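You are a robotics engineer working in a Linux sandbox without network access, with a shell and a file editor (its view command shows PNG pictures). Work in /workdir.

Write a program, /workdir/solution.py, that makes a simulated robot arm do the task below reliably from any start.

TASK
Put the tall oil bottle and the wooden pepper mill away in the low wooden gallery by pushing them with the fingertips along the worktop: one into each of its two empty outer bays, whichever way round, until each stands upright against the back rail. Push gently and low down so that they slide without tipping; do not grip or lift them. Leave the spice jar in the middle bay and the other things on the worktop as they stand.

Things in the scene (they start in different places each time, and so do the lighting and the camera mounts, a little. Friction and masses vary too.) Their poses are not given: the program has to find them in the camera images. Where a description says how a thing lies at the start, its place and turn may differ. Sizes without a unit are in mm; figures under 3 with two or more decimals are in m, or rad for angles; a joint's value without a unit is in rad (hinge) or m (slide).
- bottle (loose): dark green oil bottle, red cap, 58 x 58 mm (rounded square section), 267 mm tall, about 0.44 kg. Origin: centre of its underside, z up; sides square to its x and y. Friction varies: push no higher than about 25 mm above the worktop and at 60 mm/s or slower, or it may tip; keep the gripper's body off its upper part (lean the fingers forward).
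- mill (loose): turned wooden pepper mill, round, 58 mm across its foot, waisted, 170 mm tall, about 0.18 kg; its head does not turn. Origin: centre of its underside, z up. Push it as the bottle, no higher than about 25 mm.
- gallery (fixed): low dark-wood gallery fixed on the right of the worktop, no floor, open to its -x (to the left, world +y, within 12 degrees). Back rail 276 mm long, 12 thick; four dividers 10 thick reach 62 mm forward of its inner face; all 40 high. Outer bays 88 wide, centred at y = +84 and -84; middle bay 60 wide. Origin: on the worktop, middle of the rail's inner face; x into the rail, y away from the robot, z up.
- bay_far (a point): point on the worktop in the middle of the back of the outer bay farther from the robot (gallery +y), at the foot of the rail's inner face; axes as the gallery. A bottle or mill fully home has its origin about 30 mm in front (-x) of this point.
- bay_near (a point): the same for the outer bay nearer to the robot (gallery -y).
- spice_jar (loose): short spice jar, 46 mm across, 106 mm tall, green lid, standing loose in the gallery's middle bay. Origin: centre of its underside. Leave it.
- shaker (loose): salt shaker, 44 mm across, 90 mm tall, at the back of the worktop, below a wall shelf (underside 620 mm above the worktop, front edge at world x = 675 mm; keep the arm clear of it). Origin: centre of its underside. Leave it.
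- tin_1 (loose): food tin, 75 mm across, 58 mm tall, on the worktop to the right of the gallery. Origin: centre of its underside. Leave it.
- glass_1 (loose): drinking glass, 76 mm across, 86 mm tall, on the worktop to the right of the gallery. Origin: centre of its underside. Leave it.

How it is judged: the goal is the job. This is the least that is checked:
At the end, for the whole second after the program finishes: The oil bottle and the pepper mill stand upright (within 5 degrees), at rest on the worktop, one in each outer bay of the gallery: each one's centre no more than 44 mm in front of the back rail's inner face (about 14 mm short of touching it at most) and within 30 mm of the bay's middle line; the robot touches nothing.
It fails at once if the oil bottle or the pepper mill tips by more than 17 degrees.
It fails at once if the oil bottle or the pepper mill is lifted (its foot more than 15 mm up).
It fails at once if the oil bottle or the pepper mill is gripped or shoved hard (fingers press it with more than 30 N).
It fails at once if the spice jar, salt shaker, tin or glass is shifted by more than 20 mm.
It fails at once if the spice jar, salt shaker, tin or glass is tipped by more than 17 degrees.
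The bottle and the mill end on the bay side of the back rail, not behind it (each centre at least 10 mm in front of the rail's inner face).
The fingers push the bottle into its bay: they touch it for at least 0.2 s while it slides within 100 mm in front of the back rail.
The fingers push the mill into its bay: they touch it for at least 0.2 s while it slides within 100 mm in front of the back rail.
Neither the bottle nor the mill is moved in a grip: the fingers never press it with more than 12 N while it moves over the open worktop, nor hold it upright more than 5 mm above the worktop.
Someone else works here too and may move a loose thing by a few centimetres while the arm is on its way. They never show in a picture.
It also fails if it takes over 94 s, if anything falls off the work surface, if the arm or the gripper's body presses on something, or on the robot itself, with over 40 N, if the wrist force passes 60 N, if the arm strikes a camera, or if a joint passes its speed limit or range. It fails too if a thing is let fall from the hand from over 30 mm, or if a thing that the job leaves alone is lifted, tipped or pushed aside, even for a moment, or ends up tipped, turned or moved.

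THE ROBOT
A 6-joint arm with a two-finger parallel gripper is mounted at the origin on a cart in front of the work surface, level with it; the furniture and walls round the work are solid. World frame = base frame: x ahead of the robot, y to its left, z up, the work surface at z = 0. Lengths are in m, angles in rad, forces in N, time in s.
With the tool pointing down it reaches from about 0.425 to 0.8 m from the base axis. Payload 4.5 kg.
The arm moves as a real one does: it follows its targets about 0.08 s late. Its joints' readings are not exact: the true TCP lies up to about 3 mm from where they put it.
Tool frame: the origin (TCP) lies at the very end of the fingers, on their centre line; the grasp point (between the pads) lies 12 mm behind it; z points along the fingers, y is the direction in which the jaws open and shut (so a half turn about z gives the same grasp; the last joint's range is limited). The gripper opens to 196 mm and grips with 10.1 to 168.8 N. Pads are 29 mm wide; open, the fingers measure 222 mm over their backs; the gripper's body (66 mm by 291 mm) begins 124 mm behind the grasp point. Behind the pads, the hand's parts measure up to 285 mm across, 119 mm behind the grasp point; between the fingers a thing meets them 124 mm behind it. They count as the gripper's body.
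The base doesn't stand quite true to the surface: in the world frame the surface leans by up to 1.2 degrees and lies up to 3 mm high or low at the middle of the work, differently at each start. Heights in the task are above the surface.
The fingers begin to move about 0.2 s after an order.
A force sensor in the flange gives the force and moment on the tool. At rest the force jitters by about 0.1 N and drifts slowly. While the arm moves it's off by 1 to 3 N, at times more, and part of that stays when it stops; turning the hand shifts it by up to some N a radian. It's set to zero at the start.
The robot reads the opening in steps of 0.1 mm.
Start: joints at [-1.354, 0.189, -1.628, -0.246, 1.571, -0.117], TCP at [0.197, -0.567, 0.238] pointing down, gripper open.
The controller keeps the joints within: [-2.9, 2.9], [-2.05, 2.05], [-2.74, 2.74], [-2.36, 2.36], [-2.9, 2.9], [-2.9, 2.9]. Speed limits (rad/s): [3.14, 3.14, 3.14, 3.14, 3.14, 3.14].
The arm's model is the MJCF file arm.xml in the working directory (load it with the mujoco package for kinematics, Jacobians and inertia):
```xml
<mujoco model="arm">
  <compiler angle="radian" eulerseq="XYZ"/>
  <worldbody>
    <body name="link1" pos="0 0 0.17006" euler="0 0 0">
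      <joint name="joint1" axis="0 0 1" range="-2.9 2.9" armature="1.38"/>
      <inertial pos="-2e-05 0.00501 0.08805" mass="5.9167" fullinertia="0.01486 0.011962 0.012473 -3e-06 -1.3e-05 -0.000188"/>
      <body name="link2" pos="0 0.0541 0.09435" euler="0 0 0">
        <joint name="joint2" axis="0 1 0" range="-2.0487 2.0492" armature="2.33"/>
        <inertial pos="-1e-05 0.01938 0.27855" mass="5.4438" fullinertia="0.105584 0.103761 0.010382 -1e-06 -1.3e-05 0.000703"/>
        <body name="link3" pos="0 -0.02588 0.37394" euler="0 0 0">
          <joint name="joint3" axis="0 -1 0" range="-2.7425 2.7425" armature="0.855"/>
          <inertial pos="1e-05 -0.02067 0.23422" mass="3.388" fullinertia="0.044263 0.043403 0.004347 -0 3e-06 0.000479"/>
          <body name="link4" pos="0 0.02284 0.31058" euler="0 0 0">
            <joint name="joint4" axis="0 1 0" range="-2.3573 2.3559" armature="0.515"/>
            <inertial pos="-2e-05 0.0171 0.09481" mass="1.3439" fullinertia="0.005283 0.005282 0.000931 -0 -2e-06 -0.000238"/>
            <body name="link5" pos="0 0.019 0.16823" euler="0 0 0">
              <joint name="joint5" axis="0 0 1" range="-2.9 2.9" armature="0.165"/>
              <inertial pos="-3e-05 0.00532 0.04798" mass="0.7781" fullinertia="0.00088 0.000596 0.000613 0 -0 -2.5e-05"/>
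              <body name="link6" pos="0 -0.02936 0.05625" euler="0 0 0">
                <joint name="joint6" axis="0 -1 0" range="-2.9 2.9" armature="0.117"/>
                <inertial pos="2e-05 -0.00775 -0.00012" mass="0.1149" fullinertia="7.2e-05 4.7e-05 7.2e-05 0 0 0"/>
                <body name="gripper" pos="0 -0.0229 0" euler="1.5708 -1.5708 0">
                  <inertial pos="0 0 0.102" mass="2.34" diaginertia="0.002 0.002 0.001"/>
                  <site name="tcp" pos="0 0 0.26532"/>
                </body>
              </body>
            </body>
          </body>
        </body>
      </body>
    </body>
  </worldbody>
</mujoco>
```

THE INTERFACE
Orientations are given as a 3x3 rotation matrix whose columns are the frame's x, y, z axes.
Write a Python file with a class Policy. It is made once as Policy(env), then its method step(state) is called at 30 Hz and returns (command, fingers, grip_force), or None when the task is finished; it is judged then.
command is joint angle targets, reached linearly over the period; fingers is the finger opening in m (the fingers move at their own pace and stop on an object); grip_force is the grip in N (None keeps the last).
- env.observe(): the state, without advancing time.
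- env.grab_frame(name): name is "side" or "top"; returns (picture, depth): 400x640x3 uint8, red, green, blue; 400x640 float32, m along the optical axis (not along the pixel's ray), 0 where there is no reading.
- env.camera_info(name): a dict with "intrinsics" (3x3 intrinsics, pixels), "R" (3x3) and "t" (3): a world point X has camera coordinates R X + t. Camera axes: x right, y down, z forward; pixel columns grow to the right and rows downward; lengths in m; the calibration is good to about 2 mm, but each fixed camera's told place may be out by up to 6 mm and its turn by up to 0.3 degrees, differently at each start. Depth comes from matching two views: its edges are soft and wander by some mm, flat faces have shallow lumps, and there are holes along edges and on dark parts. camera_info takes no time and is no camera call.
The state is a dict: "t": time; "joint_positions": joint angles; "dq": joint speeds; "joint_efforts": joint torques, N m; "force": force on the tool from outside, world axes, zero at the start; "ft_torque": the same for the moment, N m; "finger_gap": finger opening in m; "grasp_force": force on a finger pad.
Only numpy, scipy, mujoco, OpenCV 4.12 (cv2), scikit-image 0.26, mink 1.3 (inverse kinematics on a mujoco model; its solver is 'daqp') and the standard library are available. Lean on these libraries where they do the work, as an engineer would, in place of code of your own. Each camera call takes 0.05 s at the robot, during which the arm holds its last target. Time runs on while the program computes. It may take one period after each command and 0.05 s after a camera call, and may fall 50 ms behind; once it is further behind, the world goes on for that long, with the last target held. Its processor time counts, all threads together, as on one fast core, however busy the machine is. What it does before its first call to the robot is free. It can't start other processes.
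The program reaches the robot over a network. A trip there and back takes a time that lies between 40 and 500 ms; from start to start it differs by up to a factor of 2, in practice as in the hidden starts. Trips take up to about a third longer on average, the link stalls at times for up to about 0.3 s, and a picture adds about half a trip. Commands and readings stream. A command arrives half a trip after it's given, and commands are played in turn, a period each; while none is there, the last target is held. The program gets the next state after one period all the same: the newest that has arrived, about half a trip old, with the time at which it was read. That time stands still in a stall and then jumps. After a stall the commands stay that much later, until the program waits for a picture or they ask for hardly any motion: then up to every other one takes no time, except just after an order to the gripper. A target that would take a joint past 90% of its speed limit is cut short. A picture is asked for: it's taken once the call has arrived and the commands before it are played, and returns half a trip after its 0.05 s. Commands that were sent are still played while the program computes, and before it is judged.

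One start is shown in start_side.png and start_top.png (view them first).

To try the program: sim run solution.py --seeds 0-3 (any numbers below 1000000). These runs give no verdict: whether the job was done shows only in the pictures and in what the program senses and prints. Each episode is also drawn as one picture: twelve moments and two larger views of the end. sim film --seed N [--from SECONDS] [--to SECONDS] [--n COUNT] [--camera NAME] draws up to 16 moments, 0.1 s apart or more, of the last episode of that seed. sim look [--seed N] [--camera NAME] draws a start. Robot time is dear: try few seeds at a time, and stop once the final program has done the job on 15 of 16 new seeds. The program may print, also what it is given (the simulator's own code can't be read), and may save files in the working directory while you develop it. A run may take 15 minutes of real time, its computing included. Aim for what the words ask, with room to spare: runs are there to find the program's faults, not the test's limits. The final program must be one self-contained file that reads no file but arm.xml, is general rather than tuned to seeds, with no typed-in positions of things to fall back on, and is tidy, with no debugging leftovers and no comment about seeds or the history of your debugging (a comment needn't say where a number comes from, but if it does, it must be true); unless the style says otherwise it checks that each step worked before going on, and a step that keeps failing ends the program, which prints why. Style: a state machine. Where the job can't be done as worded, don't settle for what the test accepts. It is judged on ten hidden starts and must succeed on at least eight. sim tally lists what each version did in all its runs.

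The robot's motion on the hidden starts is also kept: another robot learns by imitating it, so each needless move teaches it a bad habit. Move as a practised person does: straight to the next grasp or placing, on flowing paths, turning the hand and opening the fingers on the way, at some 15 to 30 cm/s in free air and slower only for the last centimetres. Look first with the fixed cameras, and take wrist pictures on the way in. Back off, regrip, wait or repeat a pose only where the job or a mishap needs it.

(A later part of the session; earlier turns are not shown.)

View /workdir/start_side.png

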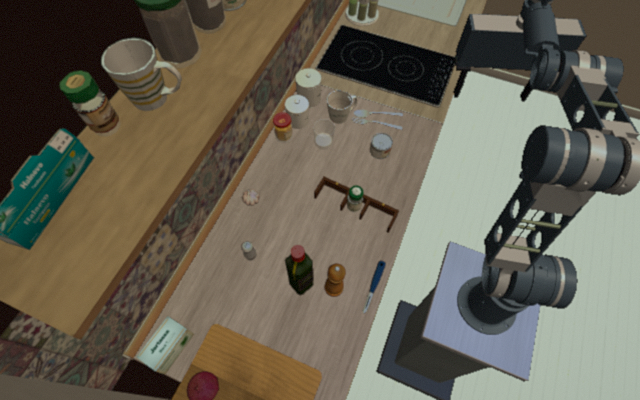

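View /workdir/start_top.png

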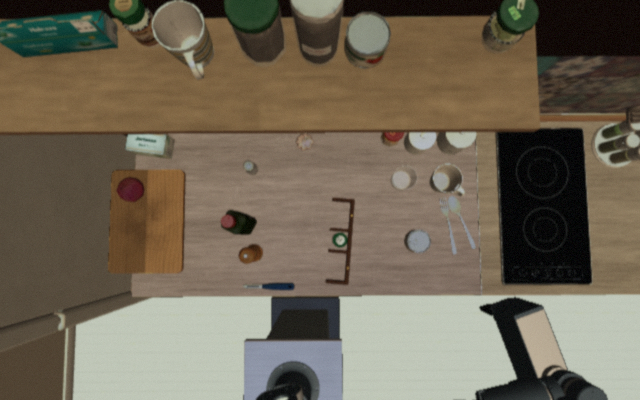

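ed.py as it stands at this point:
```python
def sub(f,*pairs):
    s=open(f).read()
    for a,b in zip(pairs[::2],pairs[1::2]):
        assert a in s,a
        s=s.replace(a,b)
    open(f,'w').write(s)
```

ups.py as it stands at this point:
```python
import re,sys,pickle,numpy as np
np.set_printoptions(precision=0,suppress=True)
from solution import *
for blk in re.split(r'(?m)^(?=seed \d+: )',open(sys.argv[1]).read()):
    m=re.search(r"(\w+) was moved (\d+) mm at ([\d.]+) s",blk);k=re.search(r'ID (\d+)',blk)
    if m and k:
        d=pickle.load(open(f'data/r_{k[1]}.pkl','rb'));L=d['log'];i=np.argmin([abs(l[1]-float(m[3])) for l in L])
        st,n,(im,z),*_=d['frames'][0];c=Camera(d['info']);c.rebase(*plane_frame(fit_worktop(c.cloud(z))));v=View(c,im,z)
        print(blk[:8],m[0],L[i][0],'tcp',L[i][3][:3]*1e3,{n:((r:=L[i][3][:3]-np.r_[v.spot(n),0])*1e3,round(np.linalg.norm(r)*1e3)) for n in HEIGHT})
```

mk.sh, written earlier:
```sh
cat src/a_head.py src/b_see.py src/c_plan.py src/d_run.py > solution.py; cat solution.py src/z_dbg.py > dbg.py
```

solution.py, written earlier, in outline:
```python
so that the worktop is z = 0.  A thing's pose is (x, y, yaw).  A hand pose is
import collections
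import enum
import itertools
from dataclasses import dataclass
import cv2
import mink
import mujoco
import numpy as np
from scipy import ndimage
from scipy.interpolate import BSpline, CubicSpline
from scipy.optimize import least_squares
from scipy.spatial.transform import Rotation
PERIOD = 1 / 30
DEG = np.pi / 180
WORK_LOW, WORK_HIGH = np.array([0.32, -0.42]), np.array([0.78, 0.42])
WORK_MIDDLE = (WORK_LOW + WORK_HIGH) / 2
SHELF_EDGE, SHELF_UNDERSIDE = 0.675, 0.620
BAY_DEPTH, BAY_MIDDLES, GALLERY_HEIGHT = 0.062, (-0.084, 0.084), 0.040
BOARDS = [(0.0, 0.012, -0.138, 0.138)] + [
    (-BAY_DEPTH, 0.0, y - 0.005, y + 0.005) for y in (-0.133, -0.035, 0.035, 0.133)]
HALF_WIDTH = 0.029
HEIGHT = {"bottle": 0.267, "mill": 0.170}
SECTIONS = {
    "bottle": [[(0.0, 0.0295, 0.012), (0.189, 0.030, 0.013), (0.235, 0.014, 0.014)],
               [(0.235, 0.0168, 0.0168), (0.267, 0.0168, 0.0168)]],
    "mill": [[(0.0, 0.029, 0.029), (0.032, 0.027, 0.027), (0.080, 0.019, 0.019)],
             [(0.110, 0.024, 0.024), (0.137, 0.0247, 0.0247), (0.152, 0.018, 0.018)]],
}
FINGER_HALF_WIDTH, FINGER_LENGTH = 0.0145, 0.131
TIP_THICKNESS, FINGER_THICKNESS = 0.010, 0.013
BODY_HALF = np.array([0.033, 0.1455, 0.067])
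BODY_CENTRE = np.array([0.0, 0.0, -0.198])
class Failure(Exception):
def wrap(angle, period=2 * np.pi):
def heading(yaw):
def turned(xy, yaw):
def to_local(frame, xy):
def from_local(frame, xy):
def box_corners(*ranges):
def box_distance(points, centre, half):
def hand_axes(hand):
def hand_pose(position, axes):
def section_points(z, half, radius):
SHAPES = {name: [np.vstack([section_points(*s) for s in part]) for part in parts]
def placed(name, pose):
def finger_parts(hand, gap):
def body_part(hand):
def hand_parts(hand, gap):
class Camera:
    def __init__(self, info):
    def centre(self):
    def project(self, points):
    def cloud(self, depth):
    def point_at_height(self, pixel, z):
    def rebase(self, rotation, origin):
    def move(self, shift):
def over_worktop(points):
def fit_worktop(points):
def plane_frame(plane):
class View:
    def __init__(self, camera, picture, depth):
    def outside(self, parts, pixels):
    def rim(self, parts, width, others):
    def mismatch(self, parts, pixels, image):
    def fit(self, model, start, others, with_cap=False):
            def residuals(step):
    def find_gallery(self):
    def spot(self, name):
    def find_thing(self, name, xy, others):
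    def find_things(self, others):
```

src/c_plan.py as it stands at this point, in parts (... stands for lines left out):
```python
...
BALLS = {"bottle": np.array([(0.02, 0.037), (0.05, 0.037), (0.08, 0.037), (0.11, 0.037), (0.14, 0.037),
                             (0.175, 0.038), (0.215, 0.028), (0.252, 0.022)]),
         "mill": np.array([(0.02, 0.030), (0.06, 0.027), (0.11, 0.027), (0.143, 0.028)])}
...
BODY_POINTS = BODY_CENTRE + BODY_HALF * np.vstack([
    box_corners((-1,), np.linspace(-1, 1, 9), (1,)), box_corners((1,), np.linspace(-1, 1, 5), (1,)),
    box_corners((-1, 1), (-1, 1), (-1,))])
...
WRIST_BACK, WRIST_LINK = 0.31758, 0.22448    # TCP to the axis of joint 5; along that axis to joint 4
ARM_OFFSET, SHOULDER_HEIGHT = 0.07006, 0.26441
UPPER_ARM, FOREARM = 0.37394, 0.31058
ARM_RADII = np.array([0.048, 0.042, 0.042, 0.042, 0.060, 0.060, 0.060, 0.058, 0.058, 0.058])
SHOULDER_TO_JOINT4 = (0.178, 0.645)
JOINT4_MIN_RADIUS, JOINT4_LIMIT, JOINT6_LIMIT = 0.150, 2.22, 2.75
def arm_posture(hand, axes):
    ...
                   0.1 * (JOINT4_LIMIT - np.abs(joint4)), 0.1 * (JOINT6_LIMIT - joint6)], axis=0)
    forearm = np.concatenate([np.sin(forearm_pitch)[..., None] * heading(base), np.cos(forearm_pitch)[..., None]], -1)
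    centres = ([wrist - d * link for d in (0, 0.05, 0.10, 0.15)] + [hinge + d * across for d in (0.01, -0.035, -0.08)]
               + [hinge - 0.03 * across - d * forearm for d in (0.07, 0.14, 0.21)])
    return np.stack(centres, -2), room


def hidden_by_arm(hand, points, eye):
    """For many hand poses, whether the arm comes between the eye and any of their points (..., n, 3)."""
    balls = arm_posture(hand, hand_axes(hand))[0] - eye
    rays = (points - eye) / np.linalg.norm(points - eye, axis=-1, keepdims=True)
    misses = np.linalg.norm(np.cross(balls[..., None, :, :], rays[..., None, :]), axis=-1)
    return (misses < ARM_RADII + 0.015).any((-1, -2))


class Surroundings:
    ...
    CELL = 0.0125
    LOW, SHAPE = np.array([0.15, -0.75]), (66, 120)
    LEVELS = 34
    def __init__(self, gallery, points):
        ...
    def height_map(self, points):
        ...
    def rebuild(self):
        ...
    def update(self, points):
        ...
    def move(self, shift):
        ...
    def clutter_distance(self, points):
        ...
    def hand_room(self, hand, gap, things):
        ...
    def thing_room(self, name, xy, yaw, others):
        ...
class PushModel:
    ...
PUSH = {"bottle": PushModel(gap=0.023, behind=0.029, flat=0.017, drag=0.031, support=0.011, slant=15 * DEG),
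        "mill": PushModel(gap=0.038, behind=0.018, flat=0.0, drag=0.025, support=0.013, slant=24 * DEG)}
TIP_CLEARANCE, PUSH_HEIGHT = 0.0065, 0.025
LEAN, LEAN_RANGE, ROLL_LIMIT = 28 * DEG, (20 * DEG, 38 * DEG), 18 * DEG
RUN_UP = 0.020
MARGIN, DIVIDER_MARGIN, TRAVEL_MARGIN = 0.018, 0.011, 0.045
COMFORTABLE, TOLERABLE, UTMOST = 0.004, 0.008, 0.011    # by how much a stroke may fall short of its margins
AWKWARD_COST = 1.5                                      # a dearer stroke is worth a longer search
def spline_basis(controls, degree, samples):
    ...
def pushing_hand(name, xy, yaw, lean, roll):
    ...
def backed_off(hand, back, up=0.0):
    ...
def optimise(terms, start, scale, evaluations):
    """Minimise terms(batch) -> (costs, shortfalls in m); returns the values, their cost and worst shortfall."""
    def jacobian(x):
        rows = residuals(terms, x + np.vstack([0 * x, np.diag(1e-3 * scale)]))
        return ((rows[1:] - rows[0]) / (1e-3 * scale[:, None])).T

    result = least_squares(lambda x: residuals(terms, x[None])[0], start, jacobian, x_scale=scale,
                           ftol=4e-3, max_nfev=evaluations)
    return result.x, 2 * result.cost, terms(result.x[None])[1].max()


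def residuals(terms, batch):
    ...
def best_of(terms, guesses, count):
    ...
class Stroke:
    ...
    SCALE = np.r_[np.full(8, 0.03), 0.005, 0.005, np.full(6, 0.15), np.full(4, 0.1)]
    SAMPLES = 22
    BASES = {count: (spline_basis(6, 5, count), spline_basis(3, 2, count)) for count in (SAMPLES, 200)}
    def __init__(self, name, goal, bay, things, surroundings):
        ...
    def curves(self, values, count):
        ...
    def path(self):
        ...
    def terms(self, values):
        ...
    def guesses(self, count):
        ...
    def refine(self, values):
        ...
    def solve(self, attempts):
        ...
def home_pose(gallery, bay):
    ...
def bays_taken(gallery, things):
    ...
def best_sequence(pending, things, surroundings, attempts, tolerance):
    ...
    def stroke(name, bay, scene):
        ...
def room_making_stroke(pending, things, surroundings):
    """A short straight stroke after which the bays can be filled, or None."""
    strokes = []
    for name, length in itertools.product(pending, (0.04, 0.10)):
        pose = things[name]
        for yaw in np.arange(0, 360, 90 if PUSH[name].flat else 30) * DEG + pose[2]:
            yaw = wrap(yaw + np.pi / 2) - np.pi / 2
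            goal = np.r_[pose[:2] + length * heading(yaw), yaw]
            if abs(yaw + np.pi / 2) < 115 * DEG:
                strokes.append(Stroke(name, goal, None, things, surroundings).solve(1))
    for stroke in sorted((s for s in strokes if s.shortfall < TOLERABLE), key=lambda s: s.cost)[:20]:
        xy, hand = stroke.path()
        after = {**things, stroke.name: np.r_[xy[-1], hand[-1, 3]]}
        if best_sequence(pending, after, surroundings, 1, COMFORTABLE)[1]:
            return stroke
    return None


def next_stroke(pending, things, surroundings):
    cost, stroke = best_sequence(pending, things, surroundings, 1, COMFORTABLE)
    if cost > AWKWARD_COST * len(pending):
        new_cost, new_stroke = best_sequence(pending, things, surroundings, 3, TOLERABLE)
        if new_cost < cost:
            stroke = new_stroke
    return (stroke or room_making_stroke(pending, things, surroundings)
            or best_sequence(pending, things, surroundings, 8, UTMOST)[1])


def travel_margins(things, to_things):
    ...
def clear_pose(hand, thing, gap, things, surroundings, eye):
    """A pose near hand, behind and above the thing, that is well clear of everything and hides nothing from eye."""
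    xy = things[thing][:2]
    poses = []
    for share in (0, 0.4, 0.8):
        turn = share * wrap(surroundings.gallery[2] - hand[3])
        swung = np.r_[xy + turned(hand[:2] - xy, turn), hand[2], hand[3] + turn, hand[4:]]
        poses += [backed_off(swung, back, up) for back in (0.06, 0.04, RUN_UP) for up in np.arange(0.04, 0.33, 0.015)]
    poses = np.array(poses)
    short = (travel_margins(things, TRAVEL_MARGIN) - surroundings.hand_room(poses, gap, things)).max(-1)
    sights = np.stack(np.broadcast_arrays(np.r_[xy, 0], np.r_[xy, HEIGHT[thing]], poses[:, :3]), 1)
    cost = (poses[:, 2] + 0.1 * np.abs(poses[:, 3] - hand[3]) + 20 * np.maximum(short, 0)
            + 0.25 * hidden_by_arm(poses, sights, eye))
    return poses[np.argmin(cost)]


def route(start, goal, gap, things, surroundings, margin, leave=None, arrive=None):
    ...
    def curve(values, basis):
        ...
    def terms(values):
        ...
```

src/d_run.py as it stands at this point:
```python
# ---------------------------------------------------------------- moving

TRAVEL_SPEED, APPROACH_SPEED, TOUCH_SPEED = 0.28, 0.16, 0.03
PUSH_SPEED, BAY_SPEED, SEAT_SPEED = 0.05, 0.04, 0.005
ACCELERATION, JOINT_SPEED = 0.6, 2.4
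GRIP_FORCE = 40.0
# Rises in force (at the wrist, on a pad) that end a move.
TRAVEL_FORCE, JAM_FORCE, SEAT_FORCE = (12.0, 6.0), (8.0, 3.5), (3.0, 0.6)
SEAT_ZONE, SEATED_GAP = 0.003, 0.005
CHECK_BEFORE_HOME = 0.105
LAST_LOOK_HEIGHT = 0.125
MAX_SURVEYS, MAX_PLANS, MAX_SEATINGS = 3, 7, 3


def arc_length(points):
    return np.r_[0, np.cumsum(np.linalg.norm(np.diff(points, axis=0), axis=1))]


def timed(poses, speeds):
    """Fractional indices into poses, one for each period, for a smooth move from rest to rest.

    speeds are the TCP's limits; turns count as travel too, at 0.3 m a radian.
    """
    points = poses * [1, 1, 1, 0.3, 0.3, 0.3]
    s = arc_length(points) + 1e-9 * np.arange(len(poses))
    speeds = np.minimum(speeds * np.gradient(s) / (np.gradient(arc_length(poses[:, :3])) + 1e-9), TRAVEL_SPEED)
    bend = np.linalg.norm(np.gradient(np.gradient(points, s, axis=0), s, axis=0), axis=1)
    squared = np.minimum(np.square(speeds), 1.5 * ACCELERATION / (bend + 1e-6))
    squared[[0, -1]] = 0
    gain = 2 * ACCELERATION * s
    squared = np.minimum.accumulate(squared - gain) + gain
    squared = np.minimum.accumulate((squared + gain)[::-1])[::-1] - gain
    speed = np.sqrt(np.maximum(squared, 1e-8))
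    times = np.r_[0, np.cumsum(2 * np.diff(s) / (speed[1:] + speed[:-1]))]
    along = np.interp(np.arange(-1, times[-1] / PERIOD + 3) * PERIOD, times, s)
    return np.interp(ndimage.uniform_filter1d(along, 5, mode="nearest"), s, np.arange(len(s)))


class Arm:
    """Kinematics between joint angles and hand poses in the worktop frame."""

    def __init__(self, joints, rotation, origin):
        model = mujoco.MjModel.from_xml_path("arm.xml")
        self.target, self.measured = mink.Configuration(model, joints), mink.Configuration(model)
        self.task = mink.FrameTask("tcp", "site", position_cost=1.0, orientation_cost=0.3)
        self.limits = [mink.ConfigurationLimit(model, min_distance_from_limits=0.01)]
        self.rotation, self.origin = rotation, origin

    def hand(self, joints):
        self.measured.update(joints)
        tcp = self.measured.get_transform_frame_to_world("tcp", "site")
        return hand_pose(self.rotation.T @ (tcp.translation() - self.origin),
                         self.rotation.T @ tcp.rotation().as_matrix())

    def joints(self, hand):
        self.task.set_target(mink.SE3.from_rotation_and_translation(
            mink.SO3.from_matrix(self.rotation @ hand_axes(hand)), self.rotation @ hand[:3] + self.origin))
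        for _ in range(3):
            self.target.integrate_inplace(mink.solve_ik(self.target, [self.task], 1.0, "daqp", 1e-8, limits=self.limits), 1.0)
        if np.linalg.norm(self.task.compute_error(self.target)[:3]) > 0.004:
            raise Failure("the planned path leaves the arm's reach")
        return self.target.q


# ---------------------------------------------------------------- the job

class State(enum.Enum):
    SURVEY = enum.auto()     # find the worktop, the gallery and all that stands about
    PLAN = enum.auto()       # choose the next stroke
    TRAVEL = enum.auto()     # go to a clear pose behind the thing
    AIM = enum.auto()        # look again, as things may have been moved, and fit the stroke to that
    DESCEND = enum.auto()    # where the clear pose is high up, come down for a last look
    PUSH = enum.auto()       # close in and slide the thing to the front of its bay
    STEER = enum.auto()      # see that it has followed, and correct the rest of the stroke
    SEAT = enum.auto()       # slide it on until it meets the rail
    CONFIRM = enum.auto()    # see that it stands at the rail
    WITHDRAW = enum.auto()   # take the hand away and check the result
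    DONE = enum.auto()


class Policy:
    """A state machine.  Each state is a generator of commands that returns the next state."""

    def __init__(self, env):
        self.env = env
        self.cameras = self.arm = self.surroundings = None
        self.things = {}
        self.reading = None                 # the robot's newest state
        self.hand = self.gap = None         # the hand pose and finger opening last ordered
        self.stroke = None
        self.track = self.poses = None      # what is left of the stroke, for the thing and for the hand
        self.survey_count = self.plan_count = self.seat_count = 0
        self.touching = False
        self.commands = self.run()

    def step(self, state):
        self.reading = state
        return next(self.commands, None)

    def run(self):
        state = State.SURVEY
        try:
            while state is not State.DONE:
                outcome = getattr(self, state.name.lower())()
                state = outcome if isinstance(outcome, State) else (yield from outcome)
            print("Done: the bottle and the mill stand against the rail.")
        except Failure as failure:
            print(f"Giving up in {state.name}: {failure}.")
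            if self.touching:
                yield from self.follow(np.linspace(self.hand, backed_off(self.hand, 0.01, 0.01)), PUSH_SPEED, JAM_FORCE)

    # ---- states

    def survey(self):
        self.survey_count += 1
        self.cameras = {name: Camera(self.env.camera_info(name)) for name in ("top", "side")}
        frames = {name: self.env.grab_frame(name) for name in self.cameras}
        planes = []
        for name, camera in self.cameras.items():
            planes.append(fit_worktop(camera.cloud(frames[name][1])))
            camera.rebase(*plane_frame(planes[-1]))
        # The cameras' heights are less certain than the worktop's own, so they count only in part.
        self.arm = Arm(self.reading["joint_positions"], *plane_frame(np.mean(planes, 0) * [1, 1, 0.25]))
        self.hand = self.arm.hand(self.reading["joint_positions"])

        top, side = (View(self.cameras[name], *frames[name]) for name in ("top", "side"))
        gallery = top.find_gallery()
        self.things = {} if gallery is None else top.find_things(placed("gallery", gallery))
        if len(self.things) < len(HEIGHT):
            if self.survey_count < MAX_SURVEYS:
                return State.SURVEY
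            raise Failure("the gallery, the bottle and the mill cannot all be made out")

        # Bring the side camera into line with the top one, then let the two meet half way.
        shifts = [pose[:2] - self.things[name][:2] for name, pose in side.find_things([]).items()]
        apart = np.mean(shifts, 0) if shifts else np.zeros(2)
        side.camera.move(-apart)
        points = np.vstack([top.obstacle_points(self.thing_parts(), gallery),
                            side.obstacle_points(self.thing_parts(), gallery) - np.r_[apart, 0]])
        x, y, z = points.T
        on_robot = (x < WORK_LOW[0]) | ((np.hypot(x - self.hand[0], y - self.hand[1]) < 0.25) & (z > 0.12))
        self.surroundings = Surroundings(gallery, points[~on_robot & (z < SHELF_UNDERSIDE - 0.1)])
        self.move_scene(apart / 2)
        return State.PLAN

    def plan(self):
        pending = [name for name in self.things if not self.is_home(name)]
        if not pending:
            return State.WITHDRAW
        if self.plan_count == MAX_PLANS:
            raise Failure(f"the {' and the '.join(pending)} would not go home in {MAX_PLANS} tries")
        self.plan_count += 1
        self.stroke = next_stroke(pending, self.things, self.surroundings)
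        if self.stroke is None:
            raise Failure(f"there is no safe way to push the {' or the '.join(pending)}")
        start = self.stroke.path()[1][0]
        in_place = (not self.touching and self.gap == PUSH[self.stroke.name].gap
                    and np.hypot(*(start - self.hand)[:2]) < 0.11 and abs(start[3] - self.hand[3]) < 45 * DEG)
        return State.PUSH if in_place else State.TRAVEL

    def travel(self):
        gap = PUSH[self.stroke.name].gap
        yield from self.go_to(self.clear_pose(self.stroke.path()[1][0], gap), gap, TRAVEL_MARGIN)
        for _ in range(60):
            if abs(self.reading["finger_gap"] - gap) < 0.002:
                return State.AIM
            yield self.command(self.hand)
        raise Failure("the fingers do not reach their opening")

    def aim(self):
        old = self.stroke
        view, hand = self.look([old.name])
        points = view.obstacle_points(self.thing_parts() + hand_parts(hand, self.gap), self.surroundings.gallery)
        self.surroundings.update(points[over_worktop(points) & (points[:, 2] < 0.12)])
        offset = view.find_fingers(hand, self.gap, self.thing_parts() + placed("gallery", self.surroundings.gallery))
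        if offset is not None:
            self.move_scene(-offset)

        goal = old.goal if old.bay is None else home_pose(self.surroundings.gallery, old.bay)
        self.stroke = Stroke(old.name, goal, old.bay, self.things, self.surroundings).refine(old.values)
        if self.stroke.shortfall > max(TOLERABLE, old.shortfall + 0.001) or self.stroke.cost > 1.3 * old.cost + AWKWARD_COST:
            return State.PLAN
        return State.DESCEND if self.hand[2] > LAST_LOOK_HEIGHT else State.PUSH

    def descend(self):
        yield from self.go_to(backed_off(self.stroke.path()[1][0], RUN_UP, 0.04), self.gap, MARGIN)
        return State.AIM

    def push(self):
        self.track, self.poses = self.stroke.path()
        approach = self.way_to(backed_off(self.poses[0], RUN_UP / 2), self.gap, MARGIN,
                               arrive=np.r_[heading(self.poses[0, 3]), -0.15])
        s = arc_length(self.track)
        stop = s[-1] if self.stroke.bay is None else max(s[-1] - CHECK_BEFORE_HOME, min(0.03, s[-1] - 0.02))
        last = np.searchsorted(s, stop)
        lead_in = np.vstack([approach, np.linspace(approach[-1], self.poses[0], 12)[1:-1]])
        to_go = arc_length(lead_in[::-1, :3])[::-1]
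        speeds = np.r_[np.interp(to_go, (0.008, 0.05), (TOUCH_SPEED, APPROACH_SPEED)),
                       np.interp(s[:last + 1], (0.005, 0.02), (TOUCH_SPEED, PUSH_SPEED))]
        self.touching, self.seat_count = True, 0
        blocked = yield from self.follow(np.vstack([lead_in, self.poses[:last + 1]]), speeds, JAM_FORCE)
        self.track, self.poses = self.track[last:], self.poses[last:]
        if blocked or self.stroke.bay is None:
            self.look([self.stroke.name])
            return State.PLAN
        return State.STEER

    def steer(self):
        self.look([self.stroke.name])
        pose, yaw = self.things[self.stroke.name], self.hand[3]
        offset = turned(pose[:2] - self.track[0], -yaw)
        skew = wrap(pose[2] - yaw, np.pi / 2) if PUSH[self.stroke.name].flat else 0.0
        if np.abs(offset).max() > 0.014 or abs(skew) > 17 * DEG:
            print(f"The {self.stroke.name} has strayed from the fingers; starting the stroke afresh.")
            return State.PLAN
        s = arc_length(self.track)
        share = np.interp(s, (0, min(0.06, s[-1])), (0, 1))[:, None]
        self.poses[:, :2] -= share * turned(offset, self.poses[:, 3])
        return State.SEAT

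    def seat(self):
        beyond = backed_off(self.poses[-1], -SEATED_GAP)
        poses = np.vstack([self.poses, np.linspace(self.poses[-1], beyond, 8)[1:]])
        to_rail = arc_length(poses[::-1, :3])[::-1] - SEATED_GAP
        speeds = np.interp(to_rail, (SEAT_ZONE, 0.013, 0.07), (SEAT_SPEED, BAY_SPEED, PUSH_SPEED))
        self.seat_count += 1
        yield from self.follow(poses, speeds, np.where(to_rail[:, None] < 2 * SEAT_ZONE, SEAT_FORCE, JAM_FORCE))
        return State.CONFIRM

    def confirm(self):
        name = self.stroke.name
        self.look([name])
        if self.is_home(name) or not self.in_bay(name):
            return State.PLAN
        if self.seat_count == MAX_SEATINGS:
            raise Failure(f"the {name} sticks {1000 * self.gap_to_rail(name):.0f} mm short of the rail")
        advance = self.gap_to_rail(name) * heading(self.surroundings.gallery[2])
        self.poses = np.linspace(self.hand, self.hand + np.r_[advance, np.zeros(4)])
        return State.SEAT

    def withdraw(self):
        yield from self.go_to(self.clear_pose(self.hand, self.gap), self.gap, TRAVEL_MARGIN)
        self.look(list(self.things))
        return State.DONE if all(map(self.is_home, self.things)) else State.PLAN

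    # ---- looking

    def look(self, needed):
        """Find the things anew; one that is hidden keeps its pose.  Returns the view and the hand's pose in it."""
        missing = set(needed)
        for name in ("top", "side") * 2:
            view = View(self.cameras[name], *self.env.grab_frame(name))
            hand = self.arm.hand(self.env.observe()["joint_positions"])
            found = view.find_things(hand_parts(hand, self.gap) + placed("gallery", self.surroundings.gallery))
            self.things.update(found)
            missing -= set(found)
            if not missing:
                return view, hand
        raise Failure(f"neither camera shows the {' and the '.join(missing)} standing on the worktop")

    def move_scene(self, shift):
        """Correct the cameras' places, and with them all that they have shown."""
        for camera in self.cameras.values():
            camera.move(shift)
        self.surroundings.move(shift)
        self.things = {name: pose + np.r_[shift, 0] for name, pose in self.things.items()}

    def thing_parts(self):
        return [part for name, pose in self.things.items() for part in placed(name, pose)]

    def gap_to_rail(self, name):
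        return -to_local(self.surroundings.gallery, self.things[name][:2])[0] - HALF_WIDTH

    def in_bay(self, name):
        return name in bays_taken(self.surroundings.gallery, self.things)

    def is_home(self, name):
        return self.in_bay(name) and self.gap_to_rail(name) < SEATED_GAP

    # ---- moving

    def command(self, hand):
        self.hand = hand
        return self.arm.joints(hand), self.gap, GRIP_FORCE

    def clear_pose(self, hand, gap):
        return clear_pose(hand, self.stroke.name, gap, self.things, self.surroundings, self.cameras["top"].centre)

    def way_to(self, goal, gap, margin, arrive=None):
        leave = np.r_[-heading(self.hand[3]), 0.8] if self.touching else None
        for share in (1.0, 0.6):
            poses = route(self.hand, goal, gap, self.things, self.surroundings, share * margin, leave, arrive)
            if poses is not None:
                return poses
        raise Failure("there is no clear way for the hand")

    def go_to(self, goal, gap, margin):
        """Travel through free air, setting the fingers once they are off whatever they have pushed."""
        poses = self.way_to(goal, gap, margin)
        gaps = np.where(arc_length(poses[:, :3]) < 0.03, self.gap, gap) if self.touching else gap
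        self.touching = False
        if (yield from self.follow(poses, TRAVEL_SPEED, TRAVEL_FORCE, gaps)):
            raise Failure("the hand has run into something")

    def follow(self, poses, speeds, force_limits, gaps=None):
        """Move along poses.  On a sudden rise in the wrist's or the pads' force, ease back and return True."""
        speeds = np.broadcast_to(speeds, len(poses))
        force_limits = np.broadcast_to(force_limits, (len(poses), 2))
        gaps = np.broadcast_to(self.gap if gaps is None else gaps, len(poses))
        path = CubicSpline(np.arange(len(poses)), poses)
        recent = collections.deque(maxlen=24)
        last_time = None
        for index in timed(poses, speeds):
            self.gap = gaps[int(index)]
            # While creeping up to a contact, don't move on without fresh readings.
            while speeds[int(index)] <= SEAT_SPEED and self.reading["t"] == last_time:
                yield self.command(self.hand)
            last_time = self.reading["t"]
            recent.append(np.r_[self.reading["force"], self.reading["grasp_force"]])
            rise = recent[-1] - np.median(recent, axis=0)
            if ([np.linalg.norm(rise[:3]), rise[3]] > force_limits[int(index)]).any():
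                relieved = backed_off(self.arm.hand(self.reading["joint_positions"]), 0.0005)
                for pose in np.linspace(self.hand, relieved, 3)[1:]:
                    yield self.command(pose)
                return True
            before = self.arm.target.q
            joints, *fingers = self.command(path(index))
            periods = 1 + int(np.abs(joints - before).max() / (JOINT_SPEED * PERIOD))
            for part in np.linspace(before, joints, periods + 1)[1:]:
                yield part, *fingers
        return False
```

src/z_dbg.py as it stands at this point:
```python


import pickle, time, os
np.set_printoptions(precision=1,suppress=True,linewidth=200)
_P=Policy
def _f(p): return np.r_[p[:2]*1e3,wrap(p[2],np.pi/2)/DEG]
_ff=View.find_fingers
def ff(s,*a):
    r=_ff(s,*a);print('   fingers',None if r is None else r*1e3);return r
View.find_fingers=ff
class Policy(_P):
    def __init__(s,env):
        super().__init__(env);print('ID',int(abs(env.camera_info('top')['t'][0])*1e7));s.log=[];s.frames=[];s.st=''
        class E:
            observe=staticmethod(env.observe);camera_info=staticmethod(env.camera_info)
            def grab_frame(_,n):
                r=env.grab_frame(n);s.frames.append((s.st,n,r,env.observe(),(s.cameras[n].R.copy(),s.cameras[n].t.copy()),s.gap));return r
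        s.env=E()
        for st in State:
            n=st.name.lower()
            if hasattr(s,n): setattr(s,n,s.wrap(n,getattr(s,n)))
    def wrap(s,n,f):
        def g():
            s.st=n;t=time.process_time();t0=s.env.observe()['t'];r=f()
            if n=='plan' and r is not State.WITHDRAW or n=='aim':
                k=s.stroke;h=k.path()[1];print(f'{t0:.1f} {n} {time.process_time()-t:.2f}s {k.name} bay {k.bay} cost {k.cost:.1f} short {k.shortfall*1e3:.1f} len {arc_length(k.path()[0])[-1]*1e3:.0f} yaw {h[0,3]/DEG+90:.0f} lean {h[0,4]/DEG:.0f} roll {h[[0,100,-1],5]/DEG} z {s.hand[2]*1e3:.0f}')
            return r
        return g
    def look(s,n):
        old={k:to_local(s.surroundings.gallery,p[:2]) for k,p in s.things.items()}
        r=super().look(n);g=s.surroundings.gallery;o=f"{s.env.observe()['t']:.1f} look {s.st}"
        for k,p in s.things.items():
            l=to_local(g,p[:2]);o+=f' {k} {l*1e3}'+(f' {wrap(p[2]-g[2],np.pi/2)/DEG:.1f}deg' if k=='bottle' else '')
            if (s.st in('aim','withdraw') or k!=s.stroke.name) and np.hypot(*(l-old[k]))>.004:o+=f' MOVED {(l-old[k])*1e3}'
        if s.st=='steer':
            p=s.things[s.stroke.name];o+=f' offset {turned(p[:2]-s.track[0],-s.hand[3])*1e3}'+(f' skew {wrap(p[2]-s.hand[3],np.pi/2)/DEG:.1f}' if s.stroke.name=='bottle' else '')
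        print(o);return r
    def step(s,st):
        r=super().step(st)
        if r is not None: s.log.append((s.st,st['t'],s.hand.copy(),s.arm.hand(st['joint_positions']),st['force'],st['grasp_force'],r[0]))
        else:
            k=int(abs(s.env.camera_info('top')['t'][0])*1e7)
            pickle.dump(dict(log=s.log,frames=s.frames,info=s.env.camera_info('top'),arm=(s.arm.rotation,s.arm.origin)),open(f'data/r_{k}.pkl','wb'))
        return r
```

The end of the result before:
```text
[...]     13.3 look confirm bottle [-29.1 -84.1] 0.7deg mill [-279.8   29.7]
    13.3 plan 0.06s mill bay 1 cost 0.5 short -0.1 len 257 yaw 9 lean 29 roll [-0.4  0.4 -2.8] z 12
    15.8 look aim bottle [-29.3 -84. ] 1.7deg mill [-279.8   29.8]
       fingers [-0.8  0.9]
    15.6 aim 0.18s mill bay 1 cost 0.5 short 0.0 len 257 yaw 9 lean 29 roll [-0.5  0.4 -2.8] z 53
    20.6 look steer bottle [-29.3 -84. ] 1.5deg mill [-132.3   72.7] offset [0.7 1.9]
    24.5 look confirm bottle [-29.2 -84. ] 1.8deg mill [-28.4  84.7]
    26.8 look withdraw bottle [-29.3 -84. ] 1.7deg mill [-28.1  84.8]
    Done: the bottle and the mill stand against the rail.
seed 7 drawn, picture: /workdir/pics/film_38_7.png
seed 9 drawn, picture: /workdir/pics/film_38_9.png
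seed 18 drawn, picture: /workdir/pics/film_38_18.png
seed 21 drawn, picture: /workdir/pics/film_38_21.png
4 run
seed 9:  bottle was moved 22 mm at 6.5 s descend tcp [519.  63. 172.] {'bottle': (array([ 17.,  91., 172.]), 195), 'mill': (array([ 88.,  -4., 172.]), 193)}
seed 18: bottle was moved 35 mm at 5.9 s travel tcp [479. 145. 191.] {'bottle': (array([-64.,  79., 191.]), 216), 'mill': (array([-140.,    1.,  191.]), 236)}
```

```bash
cd /workdir; export OMP_NUM_THREADS=1 OPENBLAS_NUM_THREADS=1; python - <<'E'
from ed import sub
sub('src/c_plan.py',
'''    cost, stroke = best_sequence(pending, things, surroundings, 1, COMFORTABLE)
    if cost > AWKWARD_COST * len(pending):''','''    cost, stroke = best_sequence(pending, things, surroundings, 1, TOLERABLE)
    if cost > 2 * AWKWARD_COST * len(pending):''',
'''def hidden_by_arm(hand, points, eye):
    """For many hand poses, whether the arm comes between the eye and any of their points (..., n, 3)."""
''','''def hidden_by_arm(hand, name, xy, eye):
    """For many hand poses, whether the arm keeps the eye from seeing the fingertips or a thing at xy."""
    foot = np.c_[np.broadcast_to(xy, (len(hand), 2)), np.zeros(len(hand))]
    points = np.stack([foot, foot + [0, 0, HEIGHT[name]], hand[:, :3]], 1)
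''',
"    sights = np.stack(np.broadcast_arrays(np.r_[xy, 0], np.r_[xy, HEIGHT[thing]], poses[:, :3]), 1)\n","",
"hidden_by_arm(poses, sights, eye)","hidden_by_arm(poses, thing, xy, eye)",
'''    def jacobian(x):
        rows = residuals(terms, x + np.vstack([0 * x, np.diag(1e-3 * scale)]))
        return ((rows[1:] - rows[0]) / (1e-3 * scale[:, None])).T
''','''    def jacobian(x):
        rows = residuals(terms, x + np.vstack([0 * x, np.diag(1e-3 * scale)]))
        return ((rows[1:] - rows[0]) / (1e-3 * scale[:, None])).T
''')
sub('src/d_run.py',
'''        stop = s[-1] if self.stroke.bay is None else max(s[-1] - CHECK_BEFORE_HOME, min(0.03, s[-1] - 0.02))
        last = np.searchsorted(s, stop)
''','''        last = len(s) - 1 if self.stroke.bay is None else self.checkpoint(s)
''',
'''        if blocked or self.stroke.bay is None:
            self.look([self.stroke.name])
            return State.PLAN
        return State.STEER
''','''        if blocked:
            print(f"The fingers met resistance on the way with the {self.stroke.name}.")
        return State.REGROUP if blocked or self.stroke.bay is None else State.STEER
''',
'''        self.look([self.stroke.name])
        pose, yaw''','''        if not self.look([self.stroke.name]):
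            return State.SEAT if self.reading["grasp_force"] > 0.05 else State.REGROUP
        pose, yaw''',
'''        self.look([name])
        if self.is_home''','''        if not self.look([name]):
            return State.REGROUP
        if self.is_home''',
'''    def withdraw(self):
        yield from self.go_to(self.clear_pose(self.hand, self.gap), self.gap, TRAVEL_MARGIN)
        self.look(list(self.things))
''','''    def regroup(self):
        name = self.stroke.name
        if not self.look([name]):
            self.things[name] = np.r_[self.hand[:2] + PUSH[name].behind * heading(self.hand[3]), self.hand[3]]
            self.things[name][:2] += FINGER_HALF_WIDTH * heading(self.hand[3])
            yield from self.go_to(self.clear_pose(self.hand, self.gap), self.gap, TRAVEL_MARGIN)
            self.must_see([name])
        return State.PLAN

    def withdraw(self):
        yield from self.go_to(self.clear_pose(self.hand, self.gap), self.gap, TRAVEL_MARGIN)
        self.must_see(list(self.things))
''',
'''            self.things[name] = np.r_[self.hand[:2] + PUSH[name].behind * heading(self.hand[3]), self.hand[3]]
            self.things[name][:2] += FINGER_HALF_WIDTH * heading(self.hand[3])
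''','''            at_fingers = backed_off(self.hand, -FINGER_HALF_WIDTH - PUSH[name].behind)
            self.things[name] = at_fingers[[0, 1, 3]]
''',
"view, hand = self.look([old.name])","view, hand = self.must_see([old.name])",
'''        """Find the things anew; one that is hidden keeps its pose.  Returns the view and the hand's pose in it."""
        missing = set(needed)
        for name in ("top", "side") * 2:
            view = View(self.cameras[name], *self.env.grab_frame(name))''','''        """Find the things anew; one that is hidden keeps its pose.

        Returns the view and the hand's pose in it, or None if a needed thing was not seen.
        """
        missing = set(needed)
        for name, camera in self.cameras.items():
            view = View(camera, *self.env.grab_frame(name))''',
'''        raise Failure(f"neither camera shows the {' and the '.join(missing)} standing on the worktop")
''','''        return None

    def must_see(self, needed):
        seen = self.look(needed) or self.look(needed)
        if not seen:
            raise Failure(f"the cameras do not show the {' and the '.join(needed)} standing on the worktop")
        return seen

    def checkpoint(self, s):
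        """Where along the stroke to stop for a look: before the bay, the thing under way and in view."""
        best = max(s[-1] - CHECK_BEFORE_HOME, min(0.03, s[-1] - 0.02))
        hidden = hidden_by_arm(self.poses, self.stroke.name, self.track, self.cameras["top"].centre)
        return np.argmin(np.abs(s - best) + 0.08 * hidden + (s < min(0.03, best)) + (s > s[-1] - 0.015))
''',
"    WITHDRAW = enum","    REGROUP = enum.auto()    # see where a stroke that ended short of a bay has left it\n    WITHDRAW = enum")
sub('src/z_dbg.py',"o=f\"{s.env.observe()['t']:.1f} look {s.st}\"","o=f\"{s.env.observe()['t']:.1f} look {s.st} {s.frames[-1][1] if r else 'UNSEEN'}\"")
E
sh mk.sh; cat > v8.py <<'E'
import pickle,sys,itertools,re
from solution import *
np.set_printoptions(precision=1,suppress=True,linewidth=200)
for k in re.findall(r'ID (\d+)',open(sys.argv[1]).read()):
  L=pickle.load(open(f'data/r_{k}.pkl','rb'))['log'];o=k+':'
  for st,g in itertools.groupby(L,key=lambda l:l[0]):
    g=list(g);H=np.array([l[2] for l in g]);F=np.array([l[4] for l in g]);M=np.array([l[3] for l in g]);d=np.linalg.norm(np.diff(H[:,:3],axis=0),axis=1)
    o+=f' | {st} {len(g)/30:.1f}s {d.sum()*1e3:.0f}mm v{d.max()*30e3 if len(d) else 0:.0f} F{np.linalg.norm(F-F[0],axis=1).max():.1f} pad{max(l[5] for l in g):.1f}'
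  print(o)
E
python v8.py log.txt;  sim run dbg.py --seeds 9,0,3,5 > log.txt; cat log.txt; python ups.py log.txt; python v8.py log.txt
```

```text
1036326: | travel 3.6s 800mm v274 F3.6 pad0.0 | descend 1.8s 160mm v134 F3.8 pad0.0 | push 2.8s 133mm v124 F2.6 pad0.4 | steer 0.5s 14mm v50 F2.9 pad0.4
945982: | travel 5.2s 1081mm v279 F3.3 pad0.0 | push 9.5s 471mm v143 F4.6 pad0.8 | seat 3.9s 110mm v50 F4.3 pad1.4 | travel 2.9s 506mm v241 F9.1 pad1.7 | push 7.1s 384mm v160 F5.8 pad1.2 | seat 3.5s 108mm v50 F4.1 pad1.7 | withdraw 0.8s 72mm v183 F7.0 pad2.0
1353880: | travel 4.0s 929mm v276 F2.8 pad0.0 | push 2.2s 115mm v146 F3.1 pad0.7 | seat 3.3s 108mm v50 F3.5 pad1.8 | travel 2.2s 447mm v278 F7.3 pad2.1 | push 3.5s 181mm v146 F3.5 pad0.3 | seat 3.1s 104mm v50 F3.3 pad1.6 | withdraw 0.8s 72mm v183 F6.7 pad1.9
1295082: | travel 4.0s 928mm v278 F3.1 pad0.0 | push 2.5s 129mm v144 F2.9 pad0.7 | seat 3.8s 111mm v50 F5.0 pad2.7 | travel 2.1s 393mm v273 F9.0 pad3.0 | push 4.5s 229mm v145 F2.2 pad0.4 | seat 3.7s 107mm v50 F3.1 pad1.1 | withdraw 2.0s 291mm v258 F6.0 pad1.3
seed 9: ran (30.28 s, 3.01 s of it while the program computed)
  peaks (forces smoothed over 0.04 s; joint_speed as a share of its limit): {'wrist_N': 8.66, 'joint_speed': 0.49}; upsets: ['bottle was moved 22 mm at 5.4 s']
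  printed:
    ID 1036326
    0.5 plan 0.69s bottle bay 0 cost 2.8 short 3.0 len 192 yaw -63 lean 20 roll [-13.5 -17.9  -1.6] z 229
    4.7 look aim top bottle [-180.5   18.3] 14.1deg mill [-286.1  -42.7]
       fingers [3.6 1.6]
    4.5 aim 0.16s bottle bay 0 cost 2.7 short 2.8 len 192 yaw -62 lean 20 roll [-13.6 -17.9  -2.3] z 191
    7.0 look aim side bottle [-171.6   -1.1] 14.3deg MOVED [  8.9 -19.4] mill [-286.   -42.9]
       fingers [0.5 3.3]
    6.6 aim 0.29s bottle bay 0 cost 5.7 short 5.1 len 175 yaw -61 lean 19 roll [-15.6 -18.4  -2.1] z 56
    7.0 plan 2.52s bottle bay 0 cost 5.7 short 5.0 len 175 yaw -62 lean 19 roll [-16.3 -18.1  -2. ] z 56
    12.3 look steer top bottle [-90.7 -70.8] -38.7deg mill [-286.8  -43.6] offset [1.9 2.6] skew -0.4
    15.7 look confirm top bottle [-28.5 -88.1] -0.5deg mill [-286.5  -42.7]
    15.7 plan 0.09s mill bay 1 cost 0.6 short -0.0 len 291 yaw 37 lean 29 roll [-6.3  0.8 -4.3] z 11
    18.7 look aim top bottle [-28.8 -88.1] -0.3deg mill [-286.5  -42.7]
       fingers [-0.2 -2.7]
    18.5 aim 0.17s mill bay 1 cost 0.6 short -0.0 len 291 yaw 37 lean 29 roll [-5.9  1.  -4.2] z 56
    24.2 look steer top bottle [-28.7 -88.2] -0.8deg mill [-130.1   53.9] offset [-2.3 -2. ]
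    27.8 look confirm top bottle [-28.8 -88.2] -0.8deg mill [-28.1  85.2]
    28.9 look withdraw top bottle [-28.8 -88.2] -0.9deg mill [-28.1  85.1]
    Done: the bottle and the mill stand against the rail.
seed 0: ran (27.67 s, 1.57 s of it while the program computed)
  peaks (forces smoothed over 0.04 s; joint_speed as a share of its limit): {'wrist_N': 4.83, 'joint_speed': 0.34}
  printed:
    ID 1018566
    0.6 plan 0.89s bottle bay 1 cost 0.5 short 1.0 len 158 yaw 63 lean 24 roll [7.9 5.5 0.7] z 243
    4.5 look aim top bottle [-154.9   12.2] -15.7deg mill [-364.3 -113.6]
       fingers [1.  0.4]
    4.4 aim 0.20s bottle bay 1 cost 0.4 short 1.0 len 156 yaw 63 lean 24 roll [ 8.2 -1.2  2.2] z 85
    7.7 look steer top bottle [-127.6   53.5] -44.9deg mill [-364.4 -113.6] offset [-0.8 -0.2] skew 0.1
    11.6 look confirm top bottle [-28.5  85.9] -1.0deg mill [-364.8 -113.5]
    11.6 plan 0.05s mill bay 0 cost 0.8 short -4.5 len 337 yaw -5 lean 28 roll [ 0.5 -0.3  1.7] z 13
    14.7 look aim top bottle [-28.8  85.9] 0.4deg mill [-364.8 -113.4]
       fingers [ 2.2 -0.3]
    14.6 aim 0.15s mill bay 0 cost 0.8 short -4.2 len 337 yaw -6 lean 28 roll [ 0.5 -0.3  1.8] z 53
    21.2 look steer top bottle [-28.7  85.9] 0.2deg mill [-133.5  -91.4] offset [-0.1 -1.5]
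    25.2 look confirm top bottle [-28.7  85.9] 0.6deg mill [-27.9 -85.1]
    26.3 look withdraw top bottle [-28.7  85.9] 0.2deg mill [-28.1 -85.1]
    Done: the bottle and the mill stand against the rail.
seed 3: ran (30.47 s, 1.39 s of it while the program computed)
  peaks (forces smoothed over 0.04 s; joint_speed as a share of its limit): {'wrist_N': 4.96, 'joint_speed': 0.55}; upsets: ['bottle was moved 25 mm at 3.9 s']
  printed:
    ID 1063816
    0.5 plan 0.70s mill bay 0 cost 0.3 short -0.2 len 182 yaw -29 lean 28 roll [-1.8  1.3 -4. ] z 245
    4.7 look aim top bottle [-441.4  210.4] -31.8deg MOVED [-22.3 -11.2] mill [-191.8   -9.2]
       fingers [ 1.3 -2.9]
    4.5 aim 0.17s mill bay 0 cost 0.3 short 0.0 len 183 yaw -28 lean 28 roll [-1.3  0.7 -4.2] z 54
    8.1 look steer top bottle [-441.1  209.7] -33.7deg mill [-124.9  -54.5] offset [ 3.  -0.6]
    12.3 look confirm top bottle [-441.1  209.8] -33.8deg mill [-28.2 -84.5]
    12.3 plan 0.09s bottle bay 1 cost 1.4 short 0.1 len 432 yaw -31 lean 25 roll [12.9 -1.3  2.9] z 14
    16.0 look aim top bottle [-441.   209.7] -33.7deg mill [-28.4 -84.3]
       fingers [-1.8 -3.6]
    15.8 aim 0.16s bottle bay 1 cost 1.4 short 0.1 len 433 yaw -31 lean 25 roll [12.9 -2.   3.4] z 57
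    24.5 look steer top bottle [-135.8   99.4] -10.6deg mill [-28.3 -84.4] offset [-3.6  1.5] skew 0.5
    28.0 look confirm top bottle [-28.5  84.4] -1.6deg mill [-28.1 -84.4]
    29.1 look withdraw top bottle [-28.7  84.4] -1.0deg mill [-28.2 -84.4]
    Done: the bottle and the mill stand against the rail.
seed 5: ran (28.02 s, 1.52 s of it while the program computed)
  peaks (forces smoothed over 0.04 s; joint_speed as a share of its limit): {'wrist_N': 6.35, 'joint_speed': 0.36}
  printed:
    ID 1038124
    0.5 plan 0.76s bottle bay 1 cost 0.3 short 0.1 len 178 yaw 11 lean 20 roll [-16.4   1.1  -1.9] z 247
    5.1 look aim top bottle [-197.4   30.1] 16.0deg mill [-367.5  -69.1]
       fingers [ 0.2 -0.2]
    4.8 aim 0.23s bottle bay 1 cost 0.3 short 0.1 len 178 yaw 11 lean 20 roll [-16.2   2.6  -4.4] z 87
    8.5 look steer top bottle [-131.4   58.2] 18.9deg mill [-368.   -68.2] offset [-1.7 -0.8] skew 1.3
    12.5 look confirm side bottle [-30.   84.6] 3.2deg mill [-366.8  -69. ]
    12.5 plan 0.05s mill bay 0 cost 0.8 short -1.9 len 338 yaw -8 lean 29 roll [ 0.6 -0.3  2.1] z 13
    15.5 look aim top bottle [-29.   83.5] -0.3deg mill [-367.4  -68.9]
       fingers [1.6 0.8]
    15.3 aim 0.17s mill bay 0 cost 0.8 short -0.2 len 339 yaw -8 lean 29 roll [ 0.6 -0.3  2.1] z 53
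    21.9 look steer top bottle [-29.   83.5] -0.2deg mill [-136.5  -81.9] offset [-2.2 -0.3]
    25.6 look confirm top bottle [-29.   83.5] -0.2deg mill [-28.5 -83.9]
    26.7 look withdraw top bottle [-29.   83.5] -0.3deg mill [-28.5 -84.8]
    Done: the bottle and the mill stand against the rail.
seed 0 drawn, picture: /workdir/pics/film_42_0.png
seed 3 drawn, picture: /workdir/pics/film_42_3.png
seed 5 drawn, picture: /workdir/pics/film_42_5.png
seed 9 drawn, picture: /workdir/pics/film_42_9.png
4 run
seed 9:  bottle was moved 22 mm at 5.4 s descend tcp [519.  63. 172.] {'bottle': (array([ 18.,  91., 172.]), 195), 'mill': (array([ 88.,  -4., 172.]), 193)}
seed 3:  bottle was moved 25 mm at 3.9 s travel tcp [492. -16. 186.] {'bottle': (array([-185., -173.,  186.]), 314), 'mill': (array([ 36.,  61., 186.]), 199)}
1036326: | travel 3.6s 800mm v274 F2.9 pad0.0 | descend 1.8s 160mm v134 F3.3 pad0.0 | push 3.7s 171mm v124 F2.8 pad0.4 | seat 3.3s 81mm v49 F7.2 pad2.5 | travel 2.6s 515mm v276 F12.0 pad3.3 | push 5.2s 263mm v143 F2.8 pad0.6 | seat 3.5s 110mm v50 F2.9 pad1.2 | withdraw 0.8s 72mm v183 F6.9 pad1.5
1018566: | travel 3.2s 680mm v266 F6.3 pad0.0 | push 2.8s 152mm v160 F3.8 pad1.0 | seat 3.8s 112mm v50 F5.2 pad2.1 | travel 2.8s 607mm v280 F7.1 pad2.2 | push 6.1s 308mm v143 F3.9 pad0.3 | seat 3.8s 109mm v50 F3.8 pad1.4 | withdraw 0.8s 72mm v183 F6.3 pad1.7
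1063816: | travel 3.6s 773mm v267 F3.7 pad0.0 | push 3.0s 152mm v142 F2.9 pad0.2 | seat 4.0s 108mm v50 F4.6 pad1.3 | travel 3.3s 750mm v278 F7.3 pad1.6 | push 8.1s 405mm v121 F3.6 pad0.6 | seat 3.4s 110mm v50 F2.5 pad1.8 | withdraw 0.8s 72mm v183 F5.4 pad2.2
1038124: | travel 3.7s 858mm v277 F8.2 pad0.0 | push 3.1s 173mm v159 F3.4 pad0.6 | seat 3.7s 111mm v50 F4.5 pad2.1 | travel 2.7s 592mm v279 F8.8 pad2.5 | push 6.1s 309mm v144 F3.8 pad0.3 | seat 3.5s 109mm v50 F2.9 pad1.1 | withdraw 0.8s 72mm v183 F5.0 pad1.3
```

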